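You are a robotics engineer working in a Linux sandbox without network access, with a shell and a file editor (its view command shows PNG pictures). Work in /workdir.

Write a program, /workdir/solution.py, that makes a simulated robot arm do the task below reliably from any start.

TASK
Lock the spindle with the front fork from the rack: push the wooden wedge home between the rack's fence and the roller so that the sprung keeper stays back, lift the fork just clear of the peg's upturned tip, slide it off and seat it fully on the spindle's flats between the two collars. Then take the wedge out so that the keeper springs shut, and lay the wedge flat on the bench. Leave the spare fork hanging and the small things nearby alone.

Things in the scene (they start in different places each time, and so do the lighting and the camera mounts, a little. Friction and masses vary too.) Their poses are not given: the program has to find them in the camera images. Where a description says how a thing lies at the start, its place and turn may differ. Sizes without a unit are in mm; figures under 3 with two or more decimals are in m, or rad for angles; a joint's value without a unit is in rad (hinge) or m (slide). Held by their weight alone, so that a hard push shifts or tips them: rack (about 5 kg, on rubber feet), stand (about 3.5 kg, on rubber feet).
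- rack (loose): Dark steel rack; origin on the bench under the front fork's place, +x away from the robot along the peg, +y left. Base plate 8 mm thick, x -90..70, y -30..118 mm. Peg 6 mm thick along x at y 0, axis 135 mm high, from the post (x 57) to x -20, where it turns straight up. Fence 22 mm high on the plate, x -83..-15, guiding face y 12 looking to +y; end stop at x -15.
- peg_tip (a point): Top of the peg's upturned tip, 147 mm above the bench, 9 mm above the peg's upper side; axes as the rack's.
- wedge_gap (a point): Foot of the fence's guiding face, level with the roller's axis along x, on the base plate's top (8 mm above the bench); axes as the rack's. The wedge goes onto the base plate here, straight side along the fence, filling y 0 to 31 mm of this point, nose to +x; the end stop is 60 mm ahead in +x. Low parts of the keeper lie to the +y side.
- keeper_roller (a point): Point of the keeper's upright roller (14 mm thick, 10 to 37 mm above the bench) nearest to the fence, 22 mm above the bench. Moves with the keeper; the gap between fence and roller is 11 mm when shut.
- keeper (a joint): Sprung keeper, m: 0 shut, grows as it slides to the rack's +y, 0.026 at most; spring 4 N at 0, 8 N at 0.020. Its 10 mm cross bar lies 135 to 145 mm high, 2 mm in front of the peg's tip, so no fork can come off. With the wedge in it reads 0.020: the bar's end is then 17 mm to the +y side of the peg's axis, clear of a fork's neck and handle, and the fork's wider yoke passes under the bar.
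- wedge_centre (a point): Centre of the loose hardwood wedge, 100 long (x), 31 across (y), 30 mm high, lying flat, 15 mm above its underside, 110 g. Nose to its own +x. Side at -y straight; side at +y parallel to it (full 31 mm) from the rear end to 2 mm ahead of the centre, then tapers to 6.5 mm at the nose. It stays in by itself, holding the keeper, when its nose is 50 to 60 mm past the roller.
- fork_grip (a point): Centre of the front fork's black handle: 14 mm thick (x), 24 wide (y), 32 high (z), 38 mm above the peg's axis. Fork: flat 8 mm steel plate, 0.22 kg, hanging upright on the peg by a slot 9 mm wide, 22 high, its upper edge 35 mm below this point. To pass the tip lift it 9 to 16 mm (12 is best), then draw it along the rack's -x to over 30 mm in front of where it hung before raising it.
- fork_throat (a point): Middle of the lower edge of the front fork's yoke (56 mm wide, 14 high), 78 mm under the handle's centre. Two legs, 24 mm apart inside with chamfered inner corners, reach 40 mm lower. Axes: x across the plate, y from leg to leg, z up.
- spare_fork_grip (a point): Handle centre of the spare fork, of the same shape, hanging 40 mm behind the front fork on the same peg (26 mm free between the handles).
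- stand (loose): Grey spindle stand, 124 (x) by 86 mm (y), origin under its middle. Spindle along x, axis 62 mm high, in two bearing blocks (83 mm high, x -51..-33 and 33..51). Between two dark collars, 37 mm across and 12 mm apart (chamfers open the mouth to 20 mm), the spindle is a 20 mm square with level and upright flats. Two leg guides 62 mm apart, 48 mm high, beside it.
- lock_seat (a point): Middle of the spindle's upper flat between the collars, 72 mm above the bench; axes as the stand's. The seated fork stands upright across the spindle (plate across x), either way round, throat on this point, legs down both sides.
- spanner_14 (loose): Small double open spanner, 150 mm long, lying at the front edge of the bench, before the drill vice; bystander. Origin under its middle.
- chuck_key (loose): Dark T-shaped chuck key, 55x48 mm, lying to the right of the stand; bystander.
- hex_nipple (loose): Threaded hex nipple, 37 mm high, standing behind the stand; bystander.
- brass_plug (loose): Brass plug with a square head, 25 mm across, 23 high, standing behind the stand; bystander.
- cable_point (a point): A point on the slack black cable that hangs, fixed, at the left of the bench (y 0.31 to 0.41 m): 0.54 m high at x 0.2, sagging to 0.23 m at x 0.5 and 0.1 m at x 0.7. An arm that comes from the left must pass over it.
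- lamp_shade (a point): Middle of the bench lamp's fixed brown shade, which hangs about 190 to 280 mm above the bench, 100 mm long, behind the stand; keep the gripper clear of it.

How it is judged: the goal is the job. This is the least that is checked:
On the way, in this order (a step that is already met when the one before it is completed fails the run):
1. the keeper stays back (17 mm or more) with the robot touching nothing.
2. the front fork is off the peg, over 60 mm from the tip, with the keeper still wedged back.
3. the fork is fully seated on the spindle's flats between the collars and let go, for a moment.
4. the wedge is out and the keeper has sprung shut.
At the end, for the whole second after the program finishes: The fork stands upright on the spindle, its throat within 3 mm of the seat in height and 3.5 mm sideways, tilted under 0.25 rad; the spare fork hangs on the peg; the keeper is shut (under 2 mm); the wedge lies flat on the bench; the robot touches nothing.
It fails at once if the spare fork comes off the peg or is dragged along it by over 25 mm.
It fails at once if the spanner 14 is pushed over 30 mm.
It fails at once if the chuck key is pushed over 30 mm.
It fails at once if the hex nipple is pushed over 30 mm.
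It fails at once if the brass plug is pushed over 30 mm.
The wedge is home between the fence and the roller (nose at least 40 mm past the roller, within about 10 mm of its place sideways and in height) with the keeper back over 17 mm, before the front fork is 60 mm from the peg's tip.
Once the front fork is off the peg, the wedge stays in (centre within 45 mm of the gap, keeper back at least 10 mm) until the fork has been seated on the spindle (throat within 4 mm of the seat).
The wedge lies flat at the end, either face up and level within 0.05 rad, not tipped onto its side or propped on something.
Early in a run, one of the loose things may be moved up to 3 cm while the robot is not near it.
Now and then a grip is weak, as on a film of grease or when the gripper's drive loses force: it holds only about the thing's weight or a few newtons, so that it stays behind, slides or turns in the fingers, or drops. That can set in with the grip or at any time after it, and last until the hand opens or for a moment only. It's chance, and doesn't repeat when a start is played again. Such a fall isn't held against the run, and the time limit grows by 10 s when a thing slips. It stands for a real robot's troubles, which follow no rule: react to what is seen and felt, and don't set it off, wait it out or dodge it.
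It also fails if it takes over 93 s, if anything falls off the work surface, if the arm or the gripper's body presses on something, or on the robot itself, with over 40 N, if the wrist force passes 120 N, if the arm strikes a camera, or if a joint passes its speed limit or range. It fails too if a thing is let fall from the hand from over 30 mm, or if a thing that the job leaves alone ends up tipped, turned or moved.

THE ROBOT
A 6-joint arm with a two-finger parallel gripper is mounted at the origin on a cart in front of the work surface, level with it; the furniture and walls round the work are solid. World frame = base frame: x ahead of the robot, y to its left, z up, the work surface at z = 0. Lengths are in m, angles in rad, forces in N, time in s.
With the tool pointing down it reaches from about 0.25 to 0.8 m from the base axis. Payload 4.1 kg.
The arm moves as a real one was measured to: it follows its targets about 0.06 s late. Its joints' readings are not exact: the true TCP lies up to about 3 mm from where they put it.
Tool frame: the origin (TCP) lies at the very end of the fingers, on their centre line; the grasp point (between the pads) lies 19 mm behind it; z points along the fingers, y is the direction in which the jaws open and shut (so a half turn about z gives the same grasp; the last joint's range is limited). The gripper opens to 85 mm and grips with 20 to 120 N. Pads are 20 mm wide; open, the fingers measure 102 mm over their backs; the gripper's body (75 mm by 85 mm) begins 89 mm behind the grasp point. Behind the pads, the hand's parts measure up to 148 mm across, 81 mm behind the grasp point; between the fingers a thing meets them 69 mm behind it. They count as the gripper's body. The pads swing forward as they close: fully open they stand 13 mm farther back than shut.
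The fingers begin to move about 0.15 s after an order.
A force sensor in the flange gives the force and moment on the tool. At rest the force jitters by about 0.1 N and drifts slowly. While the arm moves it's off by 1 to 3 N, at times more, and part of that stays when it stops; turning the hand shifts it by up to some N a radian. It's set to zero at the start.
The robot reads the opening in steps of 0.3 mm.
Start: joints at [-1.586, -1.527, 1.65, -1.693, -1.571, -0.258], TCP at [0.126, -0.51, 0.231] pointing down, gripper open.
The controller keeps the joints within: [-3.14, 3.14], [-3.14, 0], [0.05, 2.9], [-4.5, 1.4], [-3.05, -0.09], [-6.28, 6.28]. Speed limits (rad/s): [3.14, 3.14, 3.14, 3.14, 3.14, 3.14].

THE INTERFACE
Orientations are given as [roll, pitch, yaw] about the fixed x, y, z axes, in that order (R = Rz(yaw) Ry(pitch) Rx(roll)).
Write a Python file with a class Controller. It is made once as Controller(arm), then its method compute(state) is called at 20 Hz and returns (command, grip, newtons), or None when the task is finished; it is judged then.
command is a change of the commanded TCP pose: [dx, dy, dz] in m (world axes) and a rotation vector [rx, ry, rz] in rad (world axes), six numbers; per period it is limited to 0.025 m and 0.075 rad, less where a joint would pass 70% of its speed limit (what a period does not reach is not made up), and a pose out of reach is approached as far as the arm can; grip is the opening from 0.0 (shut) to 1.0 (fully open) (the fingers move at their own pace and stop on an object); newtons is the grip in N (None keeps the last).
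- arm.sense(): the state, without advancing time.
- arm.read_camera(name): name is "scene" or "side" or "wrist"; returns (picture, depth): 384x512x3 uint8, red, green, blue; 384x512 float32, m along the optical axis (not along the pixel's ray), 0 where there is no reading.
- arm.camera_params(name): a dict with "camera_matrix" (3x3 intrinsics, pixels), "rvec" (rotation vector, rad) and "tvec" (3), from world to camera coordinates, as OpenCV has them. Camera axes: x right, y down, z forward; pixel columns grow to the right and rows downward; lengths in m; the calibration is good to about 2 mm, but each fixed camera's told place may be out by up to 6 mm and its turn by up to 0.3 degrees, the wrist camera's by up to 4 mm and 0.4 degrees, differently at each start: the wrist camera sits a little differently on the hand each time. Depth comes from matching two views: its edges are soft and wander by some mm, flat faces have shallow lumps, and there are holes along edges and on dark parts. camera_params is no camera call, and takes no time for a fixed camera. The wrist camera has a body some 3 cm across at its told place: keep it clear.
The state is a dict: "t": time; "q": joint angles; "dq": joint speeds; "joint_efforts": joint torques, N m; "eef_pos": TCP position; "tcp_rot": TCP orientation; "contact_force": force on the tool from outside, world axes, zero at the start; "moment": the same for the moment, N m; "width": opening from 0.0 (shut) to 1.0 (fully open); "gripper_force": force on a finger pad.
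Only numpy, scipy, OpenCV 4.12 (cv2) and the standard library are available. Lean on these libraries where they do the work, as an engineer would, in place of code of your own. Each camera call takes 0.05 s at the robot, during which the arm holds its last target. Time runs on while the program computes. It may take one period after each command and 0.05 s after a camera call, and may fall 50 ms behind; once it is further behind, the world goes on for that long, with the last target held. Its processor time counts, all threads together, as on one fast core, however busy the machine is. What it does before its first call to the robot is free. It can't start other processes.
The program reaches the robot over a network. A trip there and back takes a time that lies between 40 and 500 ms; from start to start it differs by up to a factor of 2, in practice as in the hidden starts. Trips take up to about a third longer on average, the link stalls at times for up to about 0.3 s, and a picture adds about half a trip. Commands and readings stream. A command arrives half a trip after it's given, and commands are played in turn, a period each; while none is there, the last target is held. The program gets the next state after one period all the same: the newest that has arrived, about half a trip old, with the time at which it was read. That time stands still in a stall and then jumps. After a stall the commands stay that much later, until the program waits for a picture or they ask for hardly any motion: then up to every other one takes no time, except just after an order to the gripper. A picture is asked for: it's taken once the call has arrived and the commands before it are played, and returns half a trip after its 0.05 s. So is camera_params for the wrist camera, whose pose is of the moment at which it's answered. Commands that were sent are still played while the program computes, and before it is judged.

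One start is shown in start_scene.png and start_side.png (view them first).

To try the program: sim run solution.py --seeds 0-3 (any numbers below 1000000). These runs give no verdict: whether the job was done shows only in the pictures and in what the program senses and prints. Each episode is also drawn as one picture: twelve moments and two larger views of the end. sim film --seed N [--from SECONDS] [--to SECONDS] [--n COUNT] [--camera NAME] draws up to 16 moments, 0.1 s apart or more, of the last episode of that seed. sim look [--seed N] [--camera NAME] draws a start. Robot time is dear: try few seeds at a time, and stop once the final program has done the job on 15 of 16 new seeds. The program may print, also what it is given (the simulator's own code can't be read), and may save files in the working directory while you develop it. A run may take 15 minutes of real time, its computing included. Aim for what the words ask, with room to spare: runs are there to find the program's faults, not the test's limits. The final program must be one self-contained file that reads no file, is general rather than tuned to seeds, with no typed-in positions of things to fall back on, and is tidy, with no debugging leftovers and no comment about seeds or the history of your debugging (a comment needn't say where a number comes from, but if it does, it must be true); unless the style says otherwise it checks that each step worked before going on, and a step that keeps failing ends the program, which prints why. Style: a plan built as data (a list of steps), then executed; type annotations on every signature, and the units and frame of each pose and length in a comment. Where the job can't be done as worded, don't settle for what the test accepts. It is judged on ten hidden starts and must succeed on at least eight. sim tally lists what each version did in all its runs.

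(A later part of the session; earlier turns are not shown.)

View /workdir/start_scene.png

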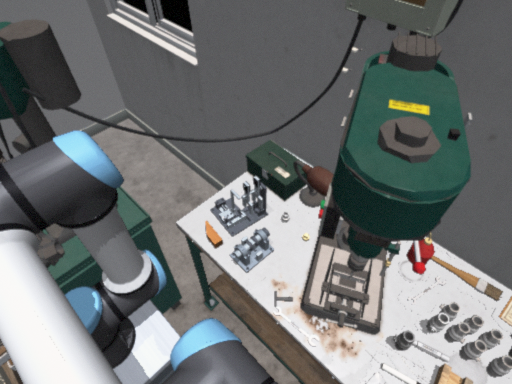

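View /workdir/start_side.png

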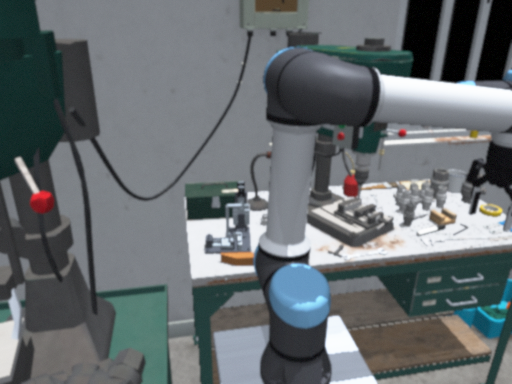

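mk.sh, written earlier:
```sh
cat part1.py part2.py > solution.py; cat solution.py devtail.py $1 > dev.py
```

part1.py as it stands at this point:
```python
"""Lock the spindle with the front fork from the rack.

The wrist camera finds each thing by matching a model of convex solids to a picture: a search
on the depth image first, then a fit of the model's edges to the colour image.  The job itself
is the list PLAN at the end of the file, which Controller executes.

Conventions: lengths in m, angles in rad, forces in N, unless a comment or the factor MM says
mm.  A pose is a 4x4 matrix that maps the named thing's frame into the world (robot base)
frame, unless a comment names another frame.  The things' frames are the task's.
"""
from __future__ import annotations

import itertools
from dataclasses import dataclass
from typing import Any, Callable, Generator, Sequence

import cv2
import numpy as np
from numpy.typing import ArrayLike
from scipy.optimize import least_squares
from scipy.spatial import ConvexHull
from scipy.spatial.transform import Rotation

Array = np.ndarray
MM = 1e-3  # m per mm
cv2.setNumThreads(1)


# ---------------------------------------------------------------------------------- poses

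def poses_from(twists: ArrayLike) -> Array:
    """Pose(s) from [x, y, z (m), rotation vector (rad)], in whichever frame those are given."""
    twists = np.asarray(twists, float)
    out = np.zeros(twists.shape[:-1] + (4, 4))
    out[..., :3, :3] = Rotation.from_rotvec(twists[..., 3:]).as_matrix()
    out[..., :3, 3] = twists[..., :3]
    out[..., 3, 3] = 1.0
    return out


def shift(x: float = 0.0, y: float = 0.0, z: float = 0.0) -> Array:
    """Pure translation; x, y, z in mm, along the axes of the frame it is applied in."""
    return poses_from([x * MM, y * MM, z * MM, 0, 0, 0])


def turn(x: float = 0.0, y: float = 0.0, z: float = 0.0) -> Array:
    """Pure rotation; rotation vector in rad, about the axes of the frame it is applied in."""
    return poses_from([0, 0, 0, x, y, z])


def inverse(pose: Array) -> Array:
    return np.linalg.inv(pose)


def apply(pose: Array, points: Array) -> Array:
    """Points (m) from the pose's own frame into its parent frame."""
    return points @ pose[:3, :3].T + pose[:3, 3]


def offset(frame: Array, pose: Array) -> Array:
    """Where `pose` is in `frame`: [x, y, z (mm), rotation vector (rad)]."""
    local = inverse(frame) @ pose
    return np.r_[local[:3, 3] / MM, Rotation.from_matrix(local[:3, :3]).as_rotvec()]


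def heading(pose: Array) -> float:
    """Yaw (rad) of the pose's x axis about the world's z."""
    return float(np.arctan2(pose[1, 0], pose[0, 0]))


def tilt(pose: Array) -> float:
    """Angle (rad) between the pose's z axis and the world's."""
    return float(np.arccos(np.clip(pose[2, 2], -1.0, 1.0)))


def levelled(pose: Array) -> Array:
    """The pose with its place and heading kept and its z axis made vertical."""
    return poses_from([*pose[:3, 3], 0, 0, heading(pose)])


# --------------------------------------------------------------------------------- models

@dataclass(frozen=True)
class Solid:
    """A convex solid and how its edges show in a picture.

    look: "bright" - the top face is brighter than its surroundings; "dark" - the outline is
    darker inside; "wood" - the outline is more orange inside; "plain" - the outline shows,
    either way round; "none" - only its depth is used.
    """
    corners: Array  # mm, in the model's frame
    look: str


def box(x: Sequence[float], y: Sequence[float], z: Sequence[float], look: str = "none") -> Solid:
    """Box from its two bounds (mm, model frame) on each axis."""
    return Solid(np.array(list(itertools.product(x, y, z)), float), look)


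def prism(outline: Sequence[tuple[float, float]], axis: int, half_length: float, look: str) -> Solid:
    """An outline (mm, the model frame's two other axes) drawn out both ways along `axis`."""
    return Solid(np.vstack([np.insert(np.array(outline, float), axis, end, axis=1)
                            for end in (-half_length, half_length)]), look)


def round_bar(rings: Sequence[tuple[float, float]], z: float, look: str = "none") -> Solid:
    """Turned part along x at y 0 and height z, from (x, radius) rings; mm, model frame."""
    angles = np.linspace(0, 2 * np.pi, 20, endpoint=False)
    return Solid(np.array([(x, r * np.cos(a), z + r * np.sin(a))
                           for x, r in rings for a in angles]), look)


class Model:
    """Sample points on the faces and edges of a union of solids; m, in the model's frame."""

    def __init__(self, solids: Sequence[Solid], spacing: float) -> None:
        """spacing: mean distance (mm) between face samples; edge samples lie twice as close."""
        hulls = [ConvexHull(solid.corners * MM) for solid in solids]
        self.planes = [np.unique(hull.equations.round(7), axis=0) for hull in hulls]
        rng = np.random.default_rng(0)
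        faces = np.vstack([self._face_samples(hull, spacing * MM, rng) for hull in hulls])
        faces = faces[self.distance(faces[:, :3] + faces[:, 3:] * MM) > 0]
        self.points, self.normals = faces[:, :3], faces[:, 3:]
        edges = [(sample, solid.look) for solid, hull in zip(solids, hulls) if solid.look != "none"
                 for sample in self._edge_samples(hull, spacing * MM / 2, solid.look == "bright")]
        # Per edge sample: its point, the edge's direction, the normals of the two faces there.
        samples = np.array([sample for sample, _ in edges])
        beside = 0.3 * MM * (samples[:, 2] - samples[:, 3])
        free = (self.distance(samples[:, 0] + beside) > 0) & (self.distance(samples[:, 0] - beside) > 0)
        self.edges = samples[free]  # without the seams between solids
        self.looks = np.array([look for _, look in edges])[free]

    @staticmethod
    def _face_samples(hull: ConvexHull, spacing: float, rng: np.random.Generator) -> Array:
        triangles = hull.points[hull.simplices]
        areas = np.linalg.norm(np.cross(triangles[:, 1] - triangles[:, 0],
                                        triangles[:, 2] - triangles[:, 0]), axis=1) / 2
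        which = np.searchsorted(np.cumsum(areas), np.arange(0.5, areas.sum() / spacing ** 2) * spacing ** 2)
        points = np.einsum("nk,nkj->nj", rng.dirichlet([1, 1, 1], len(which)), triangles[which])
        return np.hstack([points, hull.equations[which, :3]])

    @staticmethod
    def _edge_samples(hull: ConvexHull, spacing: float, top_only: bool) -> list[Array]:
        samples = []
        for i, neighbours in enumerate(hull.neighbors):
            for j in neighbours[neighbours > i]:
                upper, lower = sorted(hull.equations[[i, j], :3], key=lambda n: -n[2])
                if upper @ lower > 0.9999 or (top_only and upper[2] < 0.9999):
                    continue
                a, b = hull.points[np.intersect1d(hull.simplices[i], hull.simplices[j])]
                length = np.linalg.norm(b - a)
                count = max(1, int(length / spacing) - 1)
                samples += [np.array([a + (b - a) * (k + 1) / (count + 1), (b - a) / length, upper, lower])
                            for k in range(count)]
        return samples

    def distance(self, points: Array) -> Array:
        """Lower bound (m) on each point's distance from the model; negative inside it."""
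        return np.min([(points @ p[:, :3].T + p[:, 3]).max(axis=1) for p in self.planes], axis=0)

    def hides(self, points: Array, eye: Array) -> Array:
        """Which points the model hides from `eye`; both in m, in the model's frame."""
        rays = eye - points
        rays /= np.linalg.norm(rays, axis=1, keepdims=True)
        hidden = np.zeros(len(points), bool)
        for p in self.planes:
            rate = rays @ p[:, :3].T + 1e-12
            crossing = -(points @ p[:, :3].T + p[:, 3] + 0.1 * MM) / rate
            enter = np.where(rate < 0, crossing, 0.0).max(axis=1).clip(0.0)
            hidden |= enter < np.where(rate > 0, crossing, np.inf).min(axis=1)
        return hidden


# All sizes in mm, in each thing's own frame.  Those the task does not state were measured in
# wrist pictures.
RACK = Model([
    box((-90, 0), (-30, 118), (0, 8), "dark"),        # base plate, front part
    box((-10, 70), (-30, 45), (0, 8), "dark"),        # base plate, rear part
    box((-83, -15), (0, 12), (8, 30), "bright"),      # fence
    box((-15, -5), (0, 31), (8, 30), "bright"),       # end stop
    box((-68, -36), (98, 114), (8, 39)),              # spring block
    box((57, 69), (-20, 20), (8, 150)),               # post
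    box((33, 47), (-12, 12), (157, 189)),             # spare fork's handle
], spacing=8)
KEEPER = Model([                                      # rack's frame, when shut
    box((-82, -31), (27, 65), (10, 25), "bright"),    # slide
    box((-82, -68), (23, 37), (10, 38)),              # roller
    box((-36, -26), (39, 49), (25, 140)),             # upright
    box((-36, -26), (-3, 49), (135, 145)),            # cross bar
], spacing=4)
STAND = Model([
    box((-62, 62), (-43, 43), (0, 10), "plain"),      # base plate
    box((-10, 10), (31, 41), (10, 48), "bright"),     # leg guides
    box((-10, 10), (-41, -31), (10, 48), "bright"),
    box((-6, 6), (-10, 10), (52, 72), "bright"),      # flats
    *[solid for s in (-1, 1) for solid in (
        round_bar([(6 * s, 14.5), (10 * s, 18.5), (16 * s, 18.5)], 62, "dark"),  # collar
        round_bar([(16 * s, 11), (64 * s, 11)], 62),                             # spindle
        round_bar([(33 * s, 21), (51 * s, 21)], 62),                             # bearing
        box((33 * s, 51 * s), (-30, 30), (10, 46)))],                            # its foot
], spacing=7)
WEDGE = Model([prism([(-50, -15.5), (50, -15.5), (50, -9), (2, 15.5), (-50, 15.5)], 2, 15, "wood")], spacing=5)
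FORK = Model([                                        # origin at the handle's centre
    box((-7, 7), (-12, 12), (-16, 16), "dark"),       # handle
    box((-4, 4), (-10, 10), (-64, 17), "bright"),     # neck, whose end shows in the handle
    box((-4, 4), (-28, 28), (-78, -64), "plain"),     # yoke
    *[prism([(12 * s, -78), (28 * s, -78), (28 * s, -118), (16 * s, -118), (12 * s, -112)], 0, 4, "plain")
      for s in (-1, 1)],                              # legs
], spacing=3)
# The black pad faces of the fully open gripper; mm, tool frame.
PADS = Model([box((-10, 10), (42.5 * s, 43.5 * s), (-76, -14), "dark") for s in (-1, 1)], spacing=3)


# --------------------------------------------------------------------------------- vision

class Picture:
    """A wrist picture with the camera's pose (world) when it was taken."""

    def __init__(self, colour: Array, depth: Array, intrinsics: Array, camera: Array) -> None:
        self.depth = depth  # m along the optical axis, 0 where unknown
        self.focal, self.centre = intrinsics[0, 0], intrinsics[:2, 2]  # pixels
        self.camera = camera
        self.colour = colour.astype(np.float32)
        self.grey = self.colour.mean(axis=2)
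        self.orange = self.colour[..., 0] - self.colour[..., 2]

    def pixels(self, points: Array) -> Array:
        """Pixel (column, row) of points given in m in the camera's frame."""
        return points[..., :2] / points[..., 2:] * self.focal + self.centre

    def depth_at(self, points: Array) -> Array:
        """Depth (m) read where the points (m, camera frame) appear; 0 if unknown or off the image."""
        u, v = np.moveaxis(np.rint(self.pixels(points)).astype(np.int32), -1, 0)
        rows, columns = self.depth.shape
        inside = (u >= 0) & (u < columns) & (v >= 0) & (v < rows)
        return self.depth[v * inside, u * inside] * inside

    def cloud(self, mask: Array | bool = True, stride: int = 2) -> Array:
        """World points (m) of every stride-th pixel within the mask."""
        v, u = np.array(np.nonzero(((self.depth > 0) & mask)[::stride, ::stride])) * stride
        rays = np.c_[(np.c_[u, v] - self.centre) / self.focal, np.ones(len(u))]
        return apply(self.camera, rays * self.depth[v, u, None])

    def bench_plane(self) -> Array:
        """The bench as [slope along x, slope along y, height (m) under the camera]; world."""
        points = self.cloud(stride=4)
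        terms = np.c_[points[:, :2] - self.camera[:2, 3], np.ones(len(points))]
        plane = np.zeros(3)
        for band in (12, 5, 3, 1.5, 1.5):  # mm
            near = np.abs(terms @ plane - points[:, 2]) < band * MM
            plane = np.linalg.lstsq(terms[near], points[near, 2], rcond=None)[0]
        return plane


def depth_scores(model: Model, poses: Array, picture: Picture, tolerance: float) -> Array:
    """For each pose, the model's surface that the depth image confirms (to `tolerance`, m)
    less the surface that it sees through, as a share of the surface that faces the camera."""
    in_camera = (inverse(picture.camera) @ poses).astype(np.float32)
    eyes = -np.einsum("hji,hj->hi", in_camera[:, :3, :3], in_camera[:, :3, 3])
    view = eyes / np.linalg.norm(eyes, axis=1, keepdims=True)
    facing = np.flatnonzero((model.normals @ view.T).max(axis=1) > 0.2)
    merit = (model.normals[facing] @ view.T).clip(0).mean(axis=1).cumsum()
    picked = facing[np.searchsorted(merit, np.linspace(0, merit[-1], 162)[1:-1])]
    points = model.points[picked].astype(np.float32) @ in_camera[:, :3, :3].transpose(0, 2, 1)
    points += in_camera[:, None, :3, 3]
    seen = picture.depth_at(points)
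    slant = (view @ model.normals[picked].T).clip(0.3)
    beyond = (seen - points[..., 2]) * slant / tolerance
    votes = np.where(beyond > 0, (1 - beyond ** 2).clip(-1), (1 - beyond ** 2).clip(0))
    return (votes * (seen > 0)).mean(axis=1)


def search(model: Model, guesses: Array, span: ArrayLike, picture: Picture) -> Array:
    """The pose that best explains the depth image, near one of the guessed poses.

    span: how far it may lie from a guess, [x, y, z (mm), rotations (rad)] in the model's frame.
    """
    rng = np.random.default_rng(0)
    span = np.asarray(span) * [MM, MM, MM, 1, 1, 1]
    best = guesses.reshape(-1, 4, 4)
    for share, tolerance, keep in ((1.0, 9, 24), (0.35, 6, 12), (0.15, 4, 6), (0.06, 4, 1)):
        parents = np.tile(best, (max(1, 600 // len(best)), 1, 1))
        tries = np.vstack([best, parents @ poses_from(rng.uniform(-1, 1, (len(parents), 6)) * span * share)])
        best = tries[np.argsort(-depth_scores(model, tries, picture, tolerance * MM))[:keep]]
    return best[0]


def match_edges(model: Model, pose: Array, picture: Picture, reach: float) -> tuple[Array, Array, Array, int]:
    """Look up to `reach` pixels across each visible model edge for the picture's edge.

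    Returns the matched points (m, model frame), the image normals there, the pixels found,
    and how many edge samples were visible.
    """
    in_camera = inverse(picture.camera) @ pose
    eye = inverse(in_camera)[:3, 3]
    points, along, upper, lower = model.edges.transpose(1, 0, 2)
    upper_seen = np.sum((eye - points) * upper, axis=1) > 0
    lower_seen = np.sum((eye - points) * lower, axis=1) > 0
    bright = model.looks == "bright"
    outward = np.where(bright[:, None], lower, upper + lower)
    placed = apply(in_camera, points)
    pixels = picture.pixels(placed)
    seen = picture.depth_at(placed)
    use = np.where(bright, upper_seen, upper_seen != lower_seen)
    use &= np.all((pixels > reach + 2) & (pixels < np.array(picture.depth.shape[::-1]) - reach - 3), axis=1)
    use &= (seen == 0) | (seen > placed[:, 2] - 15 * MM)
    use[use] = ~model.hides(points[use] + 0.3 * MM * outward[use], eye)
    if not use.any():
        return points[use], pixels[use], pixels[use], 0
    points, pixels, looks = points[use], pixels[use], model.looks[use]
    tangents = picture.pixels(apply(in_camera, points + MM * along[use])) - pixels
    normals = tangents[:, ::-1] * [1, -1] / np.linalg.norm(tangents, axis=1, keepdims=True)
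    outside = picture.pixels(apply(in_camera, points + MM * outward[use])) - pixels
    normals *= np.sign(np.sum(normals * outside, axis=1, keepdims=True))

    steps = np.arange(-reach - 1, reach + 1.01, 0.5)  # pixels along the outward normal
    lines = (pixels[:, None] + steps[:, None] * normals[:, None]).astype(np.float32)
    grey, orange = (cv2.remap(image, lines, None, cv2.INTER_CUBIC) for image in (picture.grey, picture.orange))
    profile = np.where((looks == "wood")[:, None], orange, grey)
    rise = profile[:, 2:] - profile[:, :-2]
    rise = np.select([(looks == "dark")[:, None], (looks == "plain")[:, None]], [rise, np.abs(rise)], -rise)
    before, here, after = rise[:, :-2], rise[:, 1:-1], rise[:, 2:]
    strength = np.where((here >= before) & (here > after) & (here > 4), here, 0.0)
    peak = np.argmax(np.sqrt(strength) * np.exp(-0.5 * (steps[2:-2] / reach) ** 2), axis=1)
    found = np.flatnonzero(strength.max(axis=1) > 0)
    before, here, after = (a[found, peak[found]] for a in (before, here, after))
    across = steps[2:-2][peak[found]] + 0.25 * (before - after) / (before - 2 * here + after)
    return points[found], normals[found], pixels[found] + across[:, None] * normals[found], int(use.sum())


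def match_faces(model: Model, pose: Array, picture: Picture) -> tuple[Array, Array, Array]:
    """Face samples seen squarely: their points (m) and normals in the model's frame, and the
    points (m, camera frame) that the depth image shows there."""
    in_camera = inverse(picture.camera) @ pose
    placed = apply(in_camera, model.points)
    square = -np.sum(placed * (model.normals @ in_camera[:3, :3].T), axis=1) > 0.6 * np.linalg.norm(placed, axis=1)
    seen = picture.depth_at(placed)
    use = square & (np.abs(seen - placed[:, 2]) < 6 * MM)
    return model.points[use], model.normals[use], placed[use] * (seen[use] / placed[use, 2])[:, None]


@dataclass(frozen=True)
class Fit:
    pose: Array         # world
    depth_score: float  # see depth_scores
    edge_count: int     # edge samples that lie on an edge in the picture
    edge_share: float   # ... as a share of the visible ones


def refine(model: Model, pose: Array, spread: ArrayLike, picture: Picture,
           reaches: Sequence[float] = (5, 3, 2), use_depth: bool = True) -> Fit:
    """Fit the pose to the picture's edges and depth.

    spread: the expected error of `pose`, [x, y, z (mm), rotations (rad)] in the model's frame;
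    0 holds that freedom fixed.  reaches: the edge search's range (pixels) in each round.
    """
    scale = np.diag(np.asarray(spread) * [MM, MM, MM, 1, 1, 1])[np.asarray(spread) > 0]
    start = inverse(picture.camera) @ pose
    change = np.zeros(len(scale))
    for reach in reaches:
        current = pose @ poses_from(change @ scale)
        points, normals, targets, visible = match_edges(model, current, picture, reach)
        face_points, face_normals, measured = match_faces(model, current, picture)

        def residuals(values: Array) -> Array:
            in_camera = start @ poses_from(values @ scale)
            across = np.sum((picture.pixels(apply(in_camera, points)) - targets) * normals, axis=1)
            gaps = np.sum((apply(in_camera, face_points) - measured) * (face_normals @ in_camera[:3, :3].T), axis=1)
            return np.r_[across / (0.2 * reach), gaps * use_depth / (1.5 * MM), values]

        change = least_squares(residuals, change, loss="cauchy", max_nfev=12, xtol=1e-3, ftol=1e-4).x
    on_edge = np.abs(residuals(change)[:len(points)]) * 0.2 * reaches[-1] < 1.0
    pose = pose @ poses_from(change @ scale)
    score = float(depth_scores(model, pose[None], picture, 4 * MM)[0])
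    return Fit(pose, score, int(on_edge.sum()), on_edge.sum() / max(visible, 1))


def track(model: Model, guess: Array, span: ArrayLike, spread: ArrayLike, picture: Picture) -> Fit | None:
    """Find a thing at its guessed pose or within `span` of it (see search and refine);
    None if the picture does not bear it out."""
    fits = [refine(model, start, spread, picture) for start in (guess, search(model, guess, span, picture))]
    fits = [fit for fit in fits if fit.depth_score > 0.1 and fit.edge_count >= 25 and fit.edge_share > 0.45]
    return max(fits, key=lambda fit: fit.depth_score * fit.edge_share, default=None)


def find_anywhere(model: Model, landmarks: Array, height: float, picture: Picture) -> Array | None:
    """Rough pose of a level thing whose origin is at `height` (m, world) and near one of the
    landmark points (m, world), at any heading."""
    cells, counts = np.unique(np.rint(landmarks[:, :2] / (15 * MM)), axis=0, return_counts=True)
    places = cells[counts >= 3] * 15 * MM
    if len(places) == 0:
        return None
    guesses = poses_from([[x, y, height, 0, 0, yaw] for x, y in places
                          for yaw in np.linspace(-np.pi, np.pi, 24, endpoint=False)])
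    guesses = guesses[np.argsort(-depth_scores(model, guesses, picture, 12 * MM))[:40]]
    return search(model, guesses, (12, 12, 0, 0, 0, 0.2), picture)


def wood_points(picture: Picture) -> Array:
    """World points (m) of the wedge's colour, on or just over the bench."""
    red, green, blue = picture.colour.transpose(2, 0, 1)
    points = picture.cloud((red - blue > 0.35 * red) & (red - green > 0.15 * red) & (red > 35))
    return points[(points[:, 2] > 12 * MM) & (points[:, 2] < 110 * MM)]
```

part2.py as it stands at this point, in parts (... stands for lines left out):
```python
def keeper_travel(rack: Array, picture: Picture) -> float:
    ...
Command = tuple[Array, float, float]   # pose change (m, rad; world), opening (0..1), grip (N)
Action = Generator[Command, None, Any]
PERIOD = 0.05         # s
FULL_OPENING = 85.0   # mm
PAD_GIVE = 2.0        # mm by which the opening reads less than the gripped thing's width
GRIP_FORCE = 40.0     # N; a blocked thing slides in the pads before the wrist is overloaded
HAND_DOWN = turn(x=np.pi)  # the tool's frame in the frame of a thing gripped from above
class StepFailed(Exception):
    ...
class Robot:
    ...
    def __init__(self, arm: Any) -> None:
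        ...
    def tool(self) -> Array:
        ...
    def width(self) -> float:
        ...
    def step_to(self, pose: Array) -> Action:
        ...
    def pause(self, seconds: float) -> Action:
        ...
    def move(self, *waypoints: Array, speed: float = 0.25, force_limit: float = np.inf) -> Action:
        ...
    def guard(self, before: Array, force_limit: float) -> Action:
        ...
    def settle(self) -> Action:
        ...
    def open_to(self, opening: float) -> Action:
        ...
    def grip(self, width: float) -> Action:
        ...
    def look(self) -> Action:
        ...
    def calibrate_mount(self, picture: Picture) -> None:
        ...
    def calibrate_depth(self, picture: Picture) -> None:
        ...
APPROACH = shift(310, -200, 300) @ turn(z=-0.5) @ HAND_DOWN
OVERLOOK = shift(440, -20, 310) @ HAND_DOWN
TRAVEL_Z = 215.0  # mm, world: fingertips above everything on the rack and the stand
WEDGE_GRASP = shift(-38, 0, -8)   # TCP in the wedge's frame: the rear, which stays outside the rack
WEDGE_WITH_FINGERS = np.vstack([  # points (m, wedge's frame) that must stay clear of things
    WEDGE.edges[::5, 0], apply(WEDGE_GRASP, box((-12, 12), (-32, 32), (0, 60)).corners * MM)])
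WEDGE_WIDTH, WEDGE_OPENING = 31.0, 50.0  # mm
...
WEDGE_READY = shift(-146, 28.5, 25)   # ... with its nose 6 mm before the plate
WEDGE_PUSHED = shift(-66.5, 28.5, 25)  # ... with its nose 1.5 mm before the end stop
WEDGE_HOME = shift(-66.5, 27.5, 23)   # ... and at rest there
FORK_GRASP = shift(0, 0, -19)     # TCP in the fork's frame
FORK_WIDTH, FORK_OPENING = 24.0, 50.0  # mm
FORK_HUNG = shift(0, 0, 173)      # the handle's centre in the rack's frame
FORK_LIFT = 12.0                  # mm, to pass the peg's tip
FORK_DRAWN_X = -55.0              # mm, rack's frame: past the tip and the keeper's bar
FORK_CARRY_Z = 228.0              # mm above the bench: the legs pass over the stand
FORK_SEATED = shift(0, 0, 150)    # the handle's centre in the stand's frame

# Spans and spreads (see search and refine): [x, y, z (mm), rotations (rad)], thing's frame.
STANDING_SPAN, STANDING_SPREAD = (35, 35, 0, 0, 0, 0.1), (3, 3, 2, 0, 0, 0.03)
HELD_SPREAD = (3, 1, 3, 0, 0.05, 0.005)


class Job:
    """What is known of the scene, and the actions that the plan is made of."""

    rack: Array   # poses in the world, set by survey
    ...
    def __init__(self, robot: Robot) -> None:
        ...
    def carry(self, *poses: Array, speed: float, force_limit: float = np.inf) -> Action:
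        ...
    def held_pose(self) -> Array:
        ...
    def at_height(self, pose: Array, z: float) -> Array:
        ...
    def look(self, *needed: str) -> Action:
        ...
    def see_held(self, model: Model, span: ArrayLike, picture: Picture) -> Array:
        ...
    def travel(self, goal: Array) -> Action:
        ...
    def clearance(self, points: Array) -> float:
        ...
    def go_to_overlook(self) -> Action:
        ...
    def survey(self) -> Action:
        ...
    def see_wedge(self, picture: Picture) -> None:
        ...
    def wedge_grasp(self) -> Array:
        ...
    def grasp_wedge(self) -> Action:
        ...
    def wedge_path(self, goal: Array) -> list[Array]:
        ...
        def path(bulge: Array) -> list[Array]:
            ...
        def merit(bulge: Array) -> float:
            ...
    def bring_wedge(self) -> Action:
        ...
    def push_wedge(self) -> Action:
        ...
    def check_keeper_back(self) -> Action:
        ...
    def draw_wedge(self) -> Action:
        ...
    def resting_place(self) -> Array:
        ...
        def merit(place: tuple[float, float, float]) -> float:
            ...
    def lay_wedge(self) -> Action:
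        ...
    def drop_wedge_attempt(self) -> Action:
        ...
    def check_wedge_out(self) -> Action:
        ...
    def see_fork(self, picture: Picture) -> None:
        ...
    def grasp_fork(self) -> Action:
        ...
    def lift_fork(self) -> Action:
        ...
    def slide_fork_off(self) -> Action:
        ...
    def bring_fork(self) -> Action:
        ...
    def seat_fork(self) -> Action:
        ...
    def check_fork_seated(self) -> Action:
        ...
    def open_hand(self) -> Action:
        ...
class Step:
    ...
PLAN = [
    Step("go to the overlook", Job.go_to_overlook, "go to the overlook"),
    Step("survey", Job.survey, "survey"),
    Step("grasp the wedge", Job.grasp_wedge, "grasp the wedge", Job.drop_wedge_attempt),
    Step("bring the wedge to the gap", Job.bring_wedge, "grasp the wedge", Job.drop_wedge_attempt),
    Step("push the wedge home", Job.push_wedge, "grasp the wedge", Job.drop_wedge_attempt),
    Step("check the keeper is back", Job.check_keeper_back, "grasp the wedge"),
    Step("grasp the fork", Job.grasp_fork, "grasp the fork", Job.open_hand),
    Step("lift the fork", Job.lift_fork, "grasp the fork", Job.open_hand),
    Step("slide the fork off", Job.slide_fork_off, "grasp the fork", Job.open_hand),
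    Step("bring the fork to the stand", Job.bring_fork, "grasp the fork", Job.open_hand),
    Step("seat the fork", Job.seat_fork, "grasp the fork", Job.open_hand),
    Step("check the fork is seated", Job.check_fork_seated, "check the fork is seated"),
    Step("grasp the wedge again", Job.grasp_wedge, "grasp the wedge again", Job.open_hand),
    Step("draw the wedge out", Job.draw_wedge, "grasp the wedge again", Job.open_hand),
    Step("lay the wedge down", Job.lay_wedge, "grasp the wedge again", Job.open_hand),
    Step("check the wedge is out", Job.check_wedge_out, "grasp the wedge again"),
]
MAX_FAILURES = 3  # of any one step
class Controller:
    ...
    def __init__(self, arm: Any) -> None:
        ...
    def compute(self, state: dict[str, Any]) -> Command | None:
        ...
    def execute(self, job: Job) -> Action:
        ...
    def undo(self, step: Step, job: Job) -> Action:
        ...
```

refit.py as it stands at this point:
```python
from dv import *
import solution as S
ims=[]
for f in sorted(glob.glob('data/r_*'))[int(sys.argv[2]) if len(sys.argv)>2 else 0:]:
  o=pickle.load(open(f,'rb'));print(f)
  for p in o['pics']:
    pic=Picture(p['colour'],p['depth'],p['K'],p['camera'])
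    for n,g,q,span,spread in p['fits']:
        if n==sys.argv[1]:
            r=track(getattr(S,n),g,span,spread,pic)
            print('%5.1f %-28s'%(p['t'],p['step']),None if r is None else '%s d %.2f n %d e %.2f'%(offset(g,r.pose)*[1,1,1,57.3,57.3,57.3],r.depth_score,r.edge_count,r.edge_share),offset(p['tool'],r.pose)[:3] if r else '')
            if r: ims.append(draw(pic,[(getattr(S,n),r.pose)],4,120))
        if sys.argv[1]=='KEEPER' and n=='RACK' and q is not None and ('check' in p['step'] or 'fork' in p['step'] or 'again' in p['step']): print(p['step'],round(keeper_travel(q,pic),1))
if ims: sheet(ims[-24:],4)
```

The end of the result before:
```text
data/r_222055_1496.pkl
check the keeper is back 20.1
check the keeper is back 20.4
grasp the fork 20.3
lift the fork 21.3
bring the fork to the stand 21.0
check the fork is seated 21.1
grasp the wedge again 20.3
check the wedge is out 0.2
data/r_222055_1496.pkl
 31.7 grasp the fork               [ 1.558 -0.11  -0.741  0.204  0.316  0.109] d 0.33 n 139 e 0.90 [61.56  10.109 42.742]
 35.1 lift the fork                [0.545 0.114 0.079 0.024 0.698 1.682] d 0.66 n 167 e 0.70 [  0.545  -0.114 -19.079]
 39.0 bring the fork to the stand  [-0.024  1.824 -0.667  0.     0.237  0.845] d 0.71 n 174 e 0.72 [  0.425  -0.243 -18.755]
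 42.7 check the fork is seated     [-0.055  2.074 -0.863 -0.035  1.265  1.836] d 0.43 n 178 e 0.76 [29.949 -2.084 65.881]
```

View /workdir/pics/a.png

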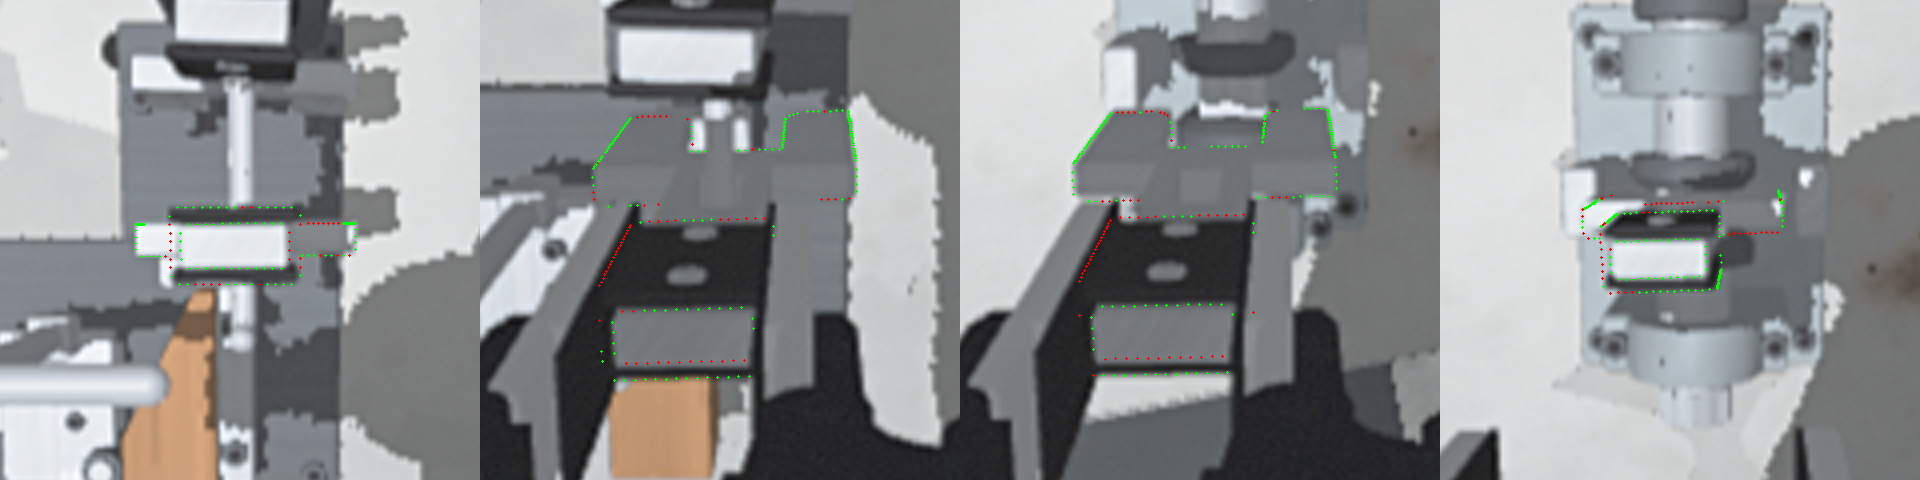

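```bash
cd /workdir; python3 - <<'E'
s=open('part1.py').read()
def rep(a,b):
    global s
    assert a in s,a
    s=s.replace(a,b)
rep('''    use &= np.all((pixels > reach''','''    rays = (eye - points) / np.linalg.norm(eye - points, axis=1, keepdims=True)
    length = np.linalg.norm(np.cross(along, rays), axis=1)  # thin out the foreshortened edges
    use &= np.diff(np.floor(np.cumsum(length)), prepend=0) > 0
    use &= np.all((pixels > reach''')
rep('''        def residuals(values: Array) -> Array:
            in_camera = start @ poses_from(values @ scale)
            across = np.sum((picture.pixels(apply(in_camera, points)) - targets) * normals, axis=1)
            gaps = np.sum((apply(in_camera, face_points) - measured) * (face_normals @ in_camera[:3, :3].T), axis=1)
            return np.r_[across / (0.2 * reach), gaps * use_depth / (1.5 * MM), values]

        change = least_squares(residuals, change, loss="cauchy", max_nfev=12, xtol=1e-3, ftol=1e-4).x
    on_edge = np.abs(residuals(change)[:len(points)]) * 0.2 * reaches[-1] < 1.0
''','''        def edge_errors(in_camera: Array) -> Array:  # pixels
            return np.sum((picture.pixels(apply(in_camera, points)) - targets) * normals, axis=1)

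        def residuals(values: Array) -> Array:
            in_camera = start @ poses_from(values @ scale)
            gaps = np.sum((apply(in_camera, face_points) - measured) * (face_normals @ in_camera[:3, :3].T), axis=1)
            errors = np.r_[edge_errors(in_camera) / (0.2 * reach), gaps * use_depth / (1.5 * MM)]
            return np.r_[np.sign(errors) * np.sqrt(np.log1p(errors ** 2)), values]  # Cauchy loss; plain prior

        change = least_squares(residuals, change, max_nfev=12, xtol=1e-3, ftol=1e-4).x
    on_edge = np.abs(edge_errors(start @ poses_from(change @ scale))) < 1.0
''')
rep('''    box((-4, 4), (-10, 10), (-64, 17), "bright"),     # neck, whose end shows in the handle
''','''    box((-4.4, 4.4), (-10, 10), (0, 17), "bright"),   # the plate's end, which shows in the handle
    box((-4, 4), (-10, 10), (-64, -16)),              # neck
''')
open('part1.py','w').write(s)
s=open('part2.py').read()
rep("HELD_SPREAD = (3, 1, 3, 0, 0.05, 0.005)","HELD_SPREAD = (3, 0.5, 3, 0, 0.05, 0)  # the pads fix roll and yaw")
open('part2.py','w').write(s)
E
sh mk.sh; sed -i 's/r=track(getattr(S,n),g,span,spread,pic)/spread=HELD_SPREAD if spread[3]==0 and spread[4]>0 else spread;r=track(getattr(S,n),g,span,spread,pic)/' refit.py; python3 refit.py WEDGE; python3 refit.py FORK; sim run dev.py --seeds 1-4
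```

```text
data/r_222055_1496.pkl
  2.4 survey                       [ 1.636 -0.337 -0.491  0.     0.    -1.297] d 0.75 n 83 e 0.88 [-13.237 -93.186 295.49 ]
  5.1 grasp the wedge              [-0.475  0.017 -0.556  1.578 -0.422 -0.637] d 0.79 n 93 e 1.00 [37.527 -0.015 91.101]
  5.1 grasp the wedge              [-0.879  1.376 -2.175  1.589 -0.452 -0.074] d 0.79 n 93 e 1.00 [37.538 -0.013 91.075]
  9.6 bring the wedge to the gap   [-0.18   0.443 -0.583 -0.    -0.825  0.   ] d 0.83 n 80 e 0.98 [37.755 -0.25  -7.75 ]
 15.4 push the wedge home          [ 0.304 -0.104  0.058  0.     0.645 -0.   ] d 0.78 n 72 e 0.95 [37.994 -0.148 -7.799]
 19.0 grasp the wedge              [ 0.497 -0.078  1.583  1.145  0.002  0.312] d 0.75 n 60 e 0.97 [38.508  0.074 81.482]
 19.0 grasp the wedge              [-33.024  12.409   6.482   1.097   0.283   8.884] d 0.77 n 82 e 0.99 [38.307 -0.128 81.615]
 22.7 bring the wedge to the gap   [-0.559 -0.154 -0.873 -0.    -0.746 -0.   ] d 0.77 n 60 e 0.73 [37.441  0.077 -7.128]
 28.7 push the wedge home          [ 1.26  -0.54  -0.072  0.    -0.134 -0.   ] d 0.84 n 49 e 0.91 [37.823  0.485 -7.263]
 44.7 grasp the wedge again        [ 0.663 -0.301  1.193  1.156  0.757 -0.   ] d 0.75 n 60 e 0.98 [38.667  0.3   81.242]
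 44.7 grasp the wedge again        [-34.72   13.224   6.746   1.01    0.958   6.569] d 0.75 n 61 e 1.00 [38.659  0.323 81.263]
 49.4 lay the wedge down           [-0.551  0.463 -0.811 -0.    -0.894  0.   ] d 0.78 n 75 e 0.91 [37.52  -0.283 -6.818]
 51.9 check the wedge is out       [ 0.082 -0.678 -0.898  1.021 -0.165 -0.784] d 0.76 n 89 e 1.00 [-20.592   0.904 135.007]
 51.9 check the wedge is out       [ 0.453  0.834 -2.404  1.025 -0.225  0.813] d 0.78 n 87 e 0.99 [-20.589   0.898 135.014]
data/r_222055_1496.pkl
 31.7 grasp the fork               [ 1.648 -0.163 -0.169  0.176  0.13   0.646] d 0.26 n 101 e 0.88 [61.65  10.162 42.17 ]
 35.1 lift the fork                [ 0.002  0.127 -0.571  0.     0.44   0.   ] d 0.64 n 121 e 0.78 [  0.002  -0.127 -18.429]
 39.0 bring the fork to the stand  [-0.409  1.707 -1.049 -0.    -0.05  -0.   ] d 0.57 n 126 e 0.78 [  0.037  -0.125 -18.377]
 42.7 check the fork is seated     [ 0.332  1.794 -0.448  0.644  0.411  2.163] d 0.44 n 117 e 0.80 [30.336 -1.804 65.467]
seed 1: ran (37.98 s, 1.88 s of it while the program computed)
  peaks (forces smoothed over 0.04 s; joint_speed as a share of its limit): {'wrist_N': 16.02, 'joint_speed': 0.4}
  printed:
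    36.3 s: the spindle is locked and the wedge is on the bench.
    /workdir/data/r_222205_1635.pkl
seed 2: ran (37.65 s, 1.99 s of it while the program computed)
  peaks (forces smoothed over 0.04 s; joint_speed as a share of its limit): {'wrist_N': 16.66, 'joint_speed': 0.37}
  printed:
    36.0 s: the spindle is locked and the wedge is on the bench.
    /workdir/data/r_222205_1638.pkl
seed 3: ran (39.91 s, 1.96 s of it while the program computed)
  peaks (forces smoothed over 0.04 s; joint_speed as a share of its limit): {'wrist_N': 13.88, 'joint_speed': 0.41}
  printed:
    16.2 s: 'grasp the fork' failed: the fork cannot be made out
    38.3 s: the spindle is locked and the wedge is on the bench.
    /workdir/data/r_222207_1640.pkl
seed 4: ran (5.56 s, 0.71 s of it while the program computed)
  peaks (forces smoothed over 0.04 s; joint_speed as a share of its limit): {'wrist_N': 1.96, 'joint_speed': 0.31}
  printed:
    2.5 s: 'survey' failed: the wedge cannot be found
    3.2 s: 'survey' failed: the wedge cannot be found
    3.9 s: 'survey' failed: the wedge cannot be found
    Giving up: 'survey' failed 3 times.
    /workdir/data/r_222171_1643.pkl
seed 1 drawn, picture: /workdir/pics/film_10_1.png
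seed 2 drawn, picture: /workdir/pics/film_10_2.png
seed 3 drawn, picture: /workdir/pics/film_10_3.png
seed 4 drawn, picture: /workdir/pics/film_10_4.png
4 run
```

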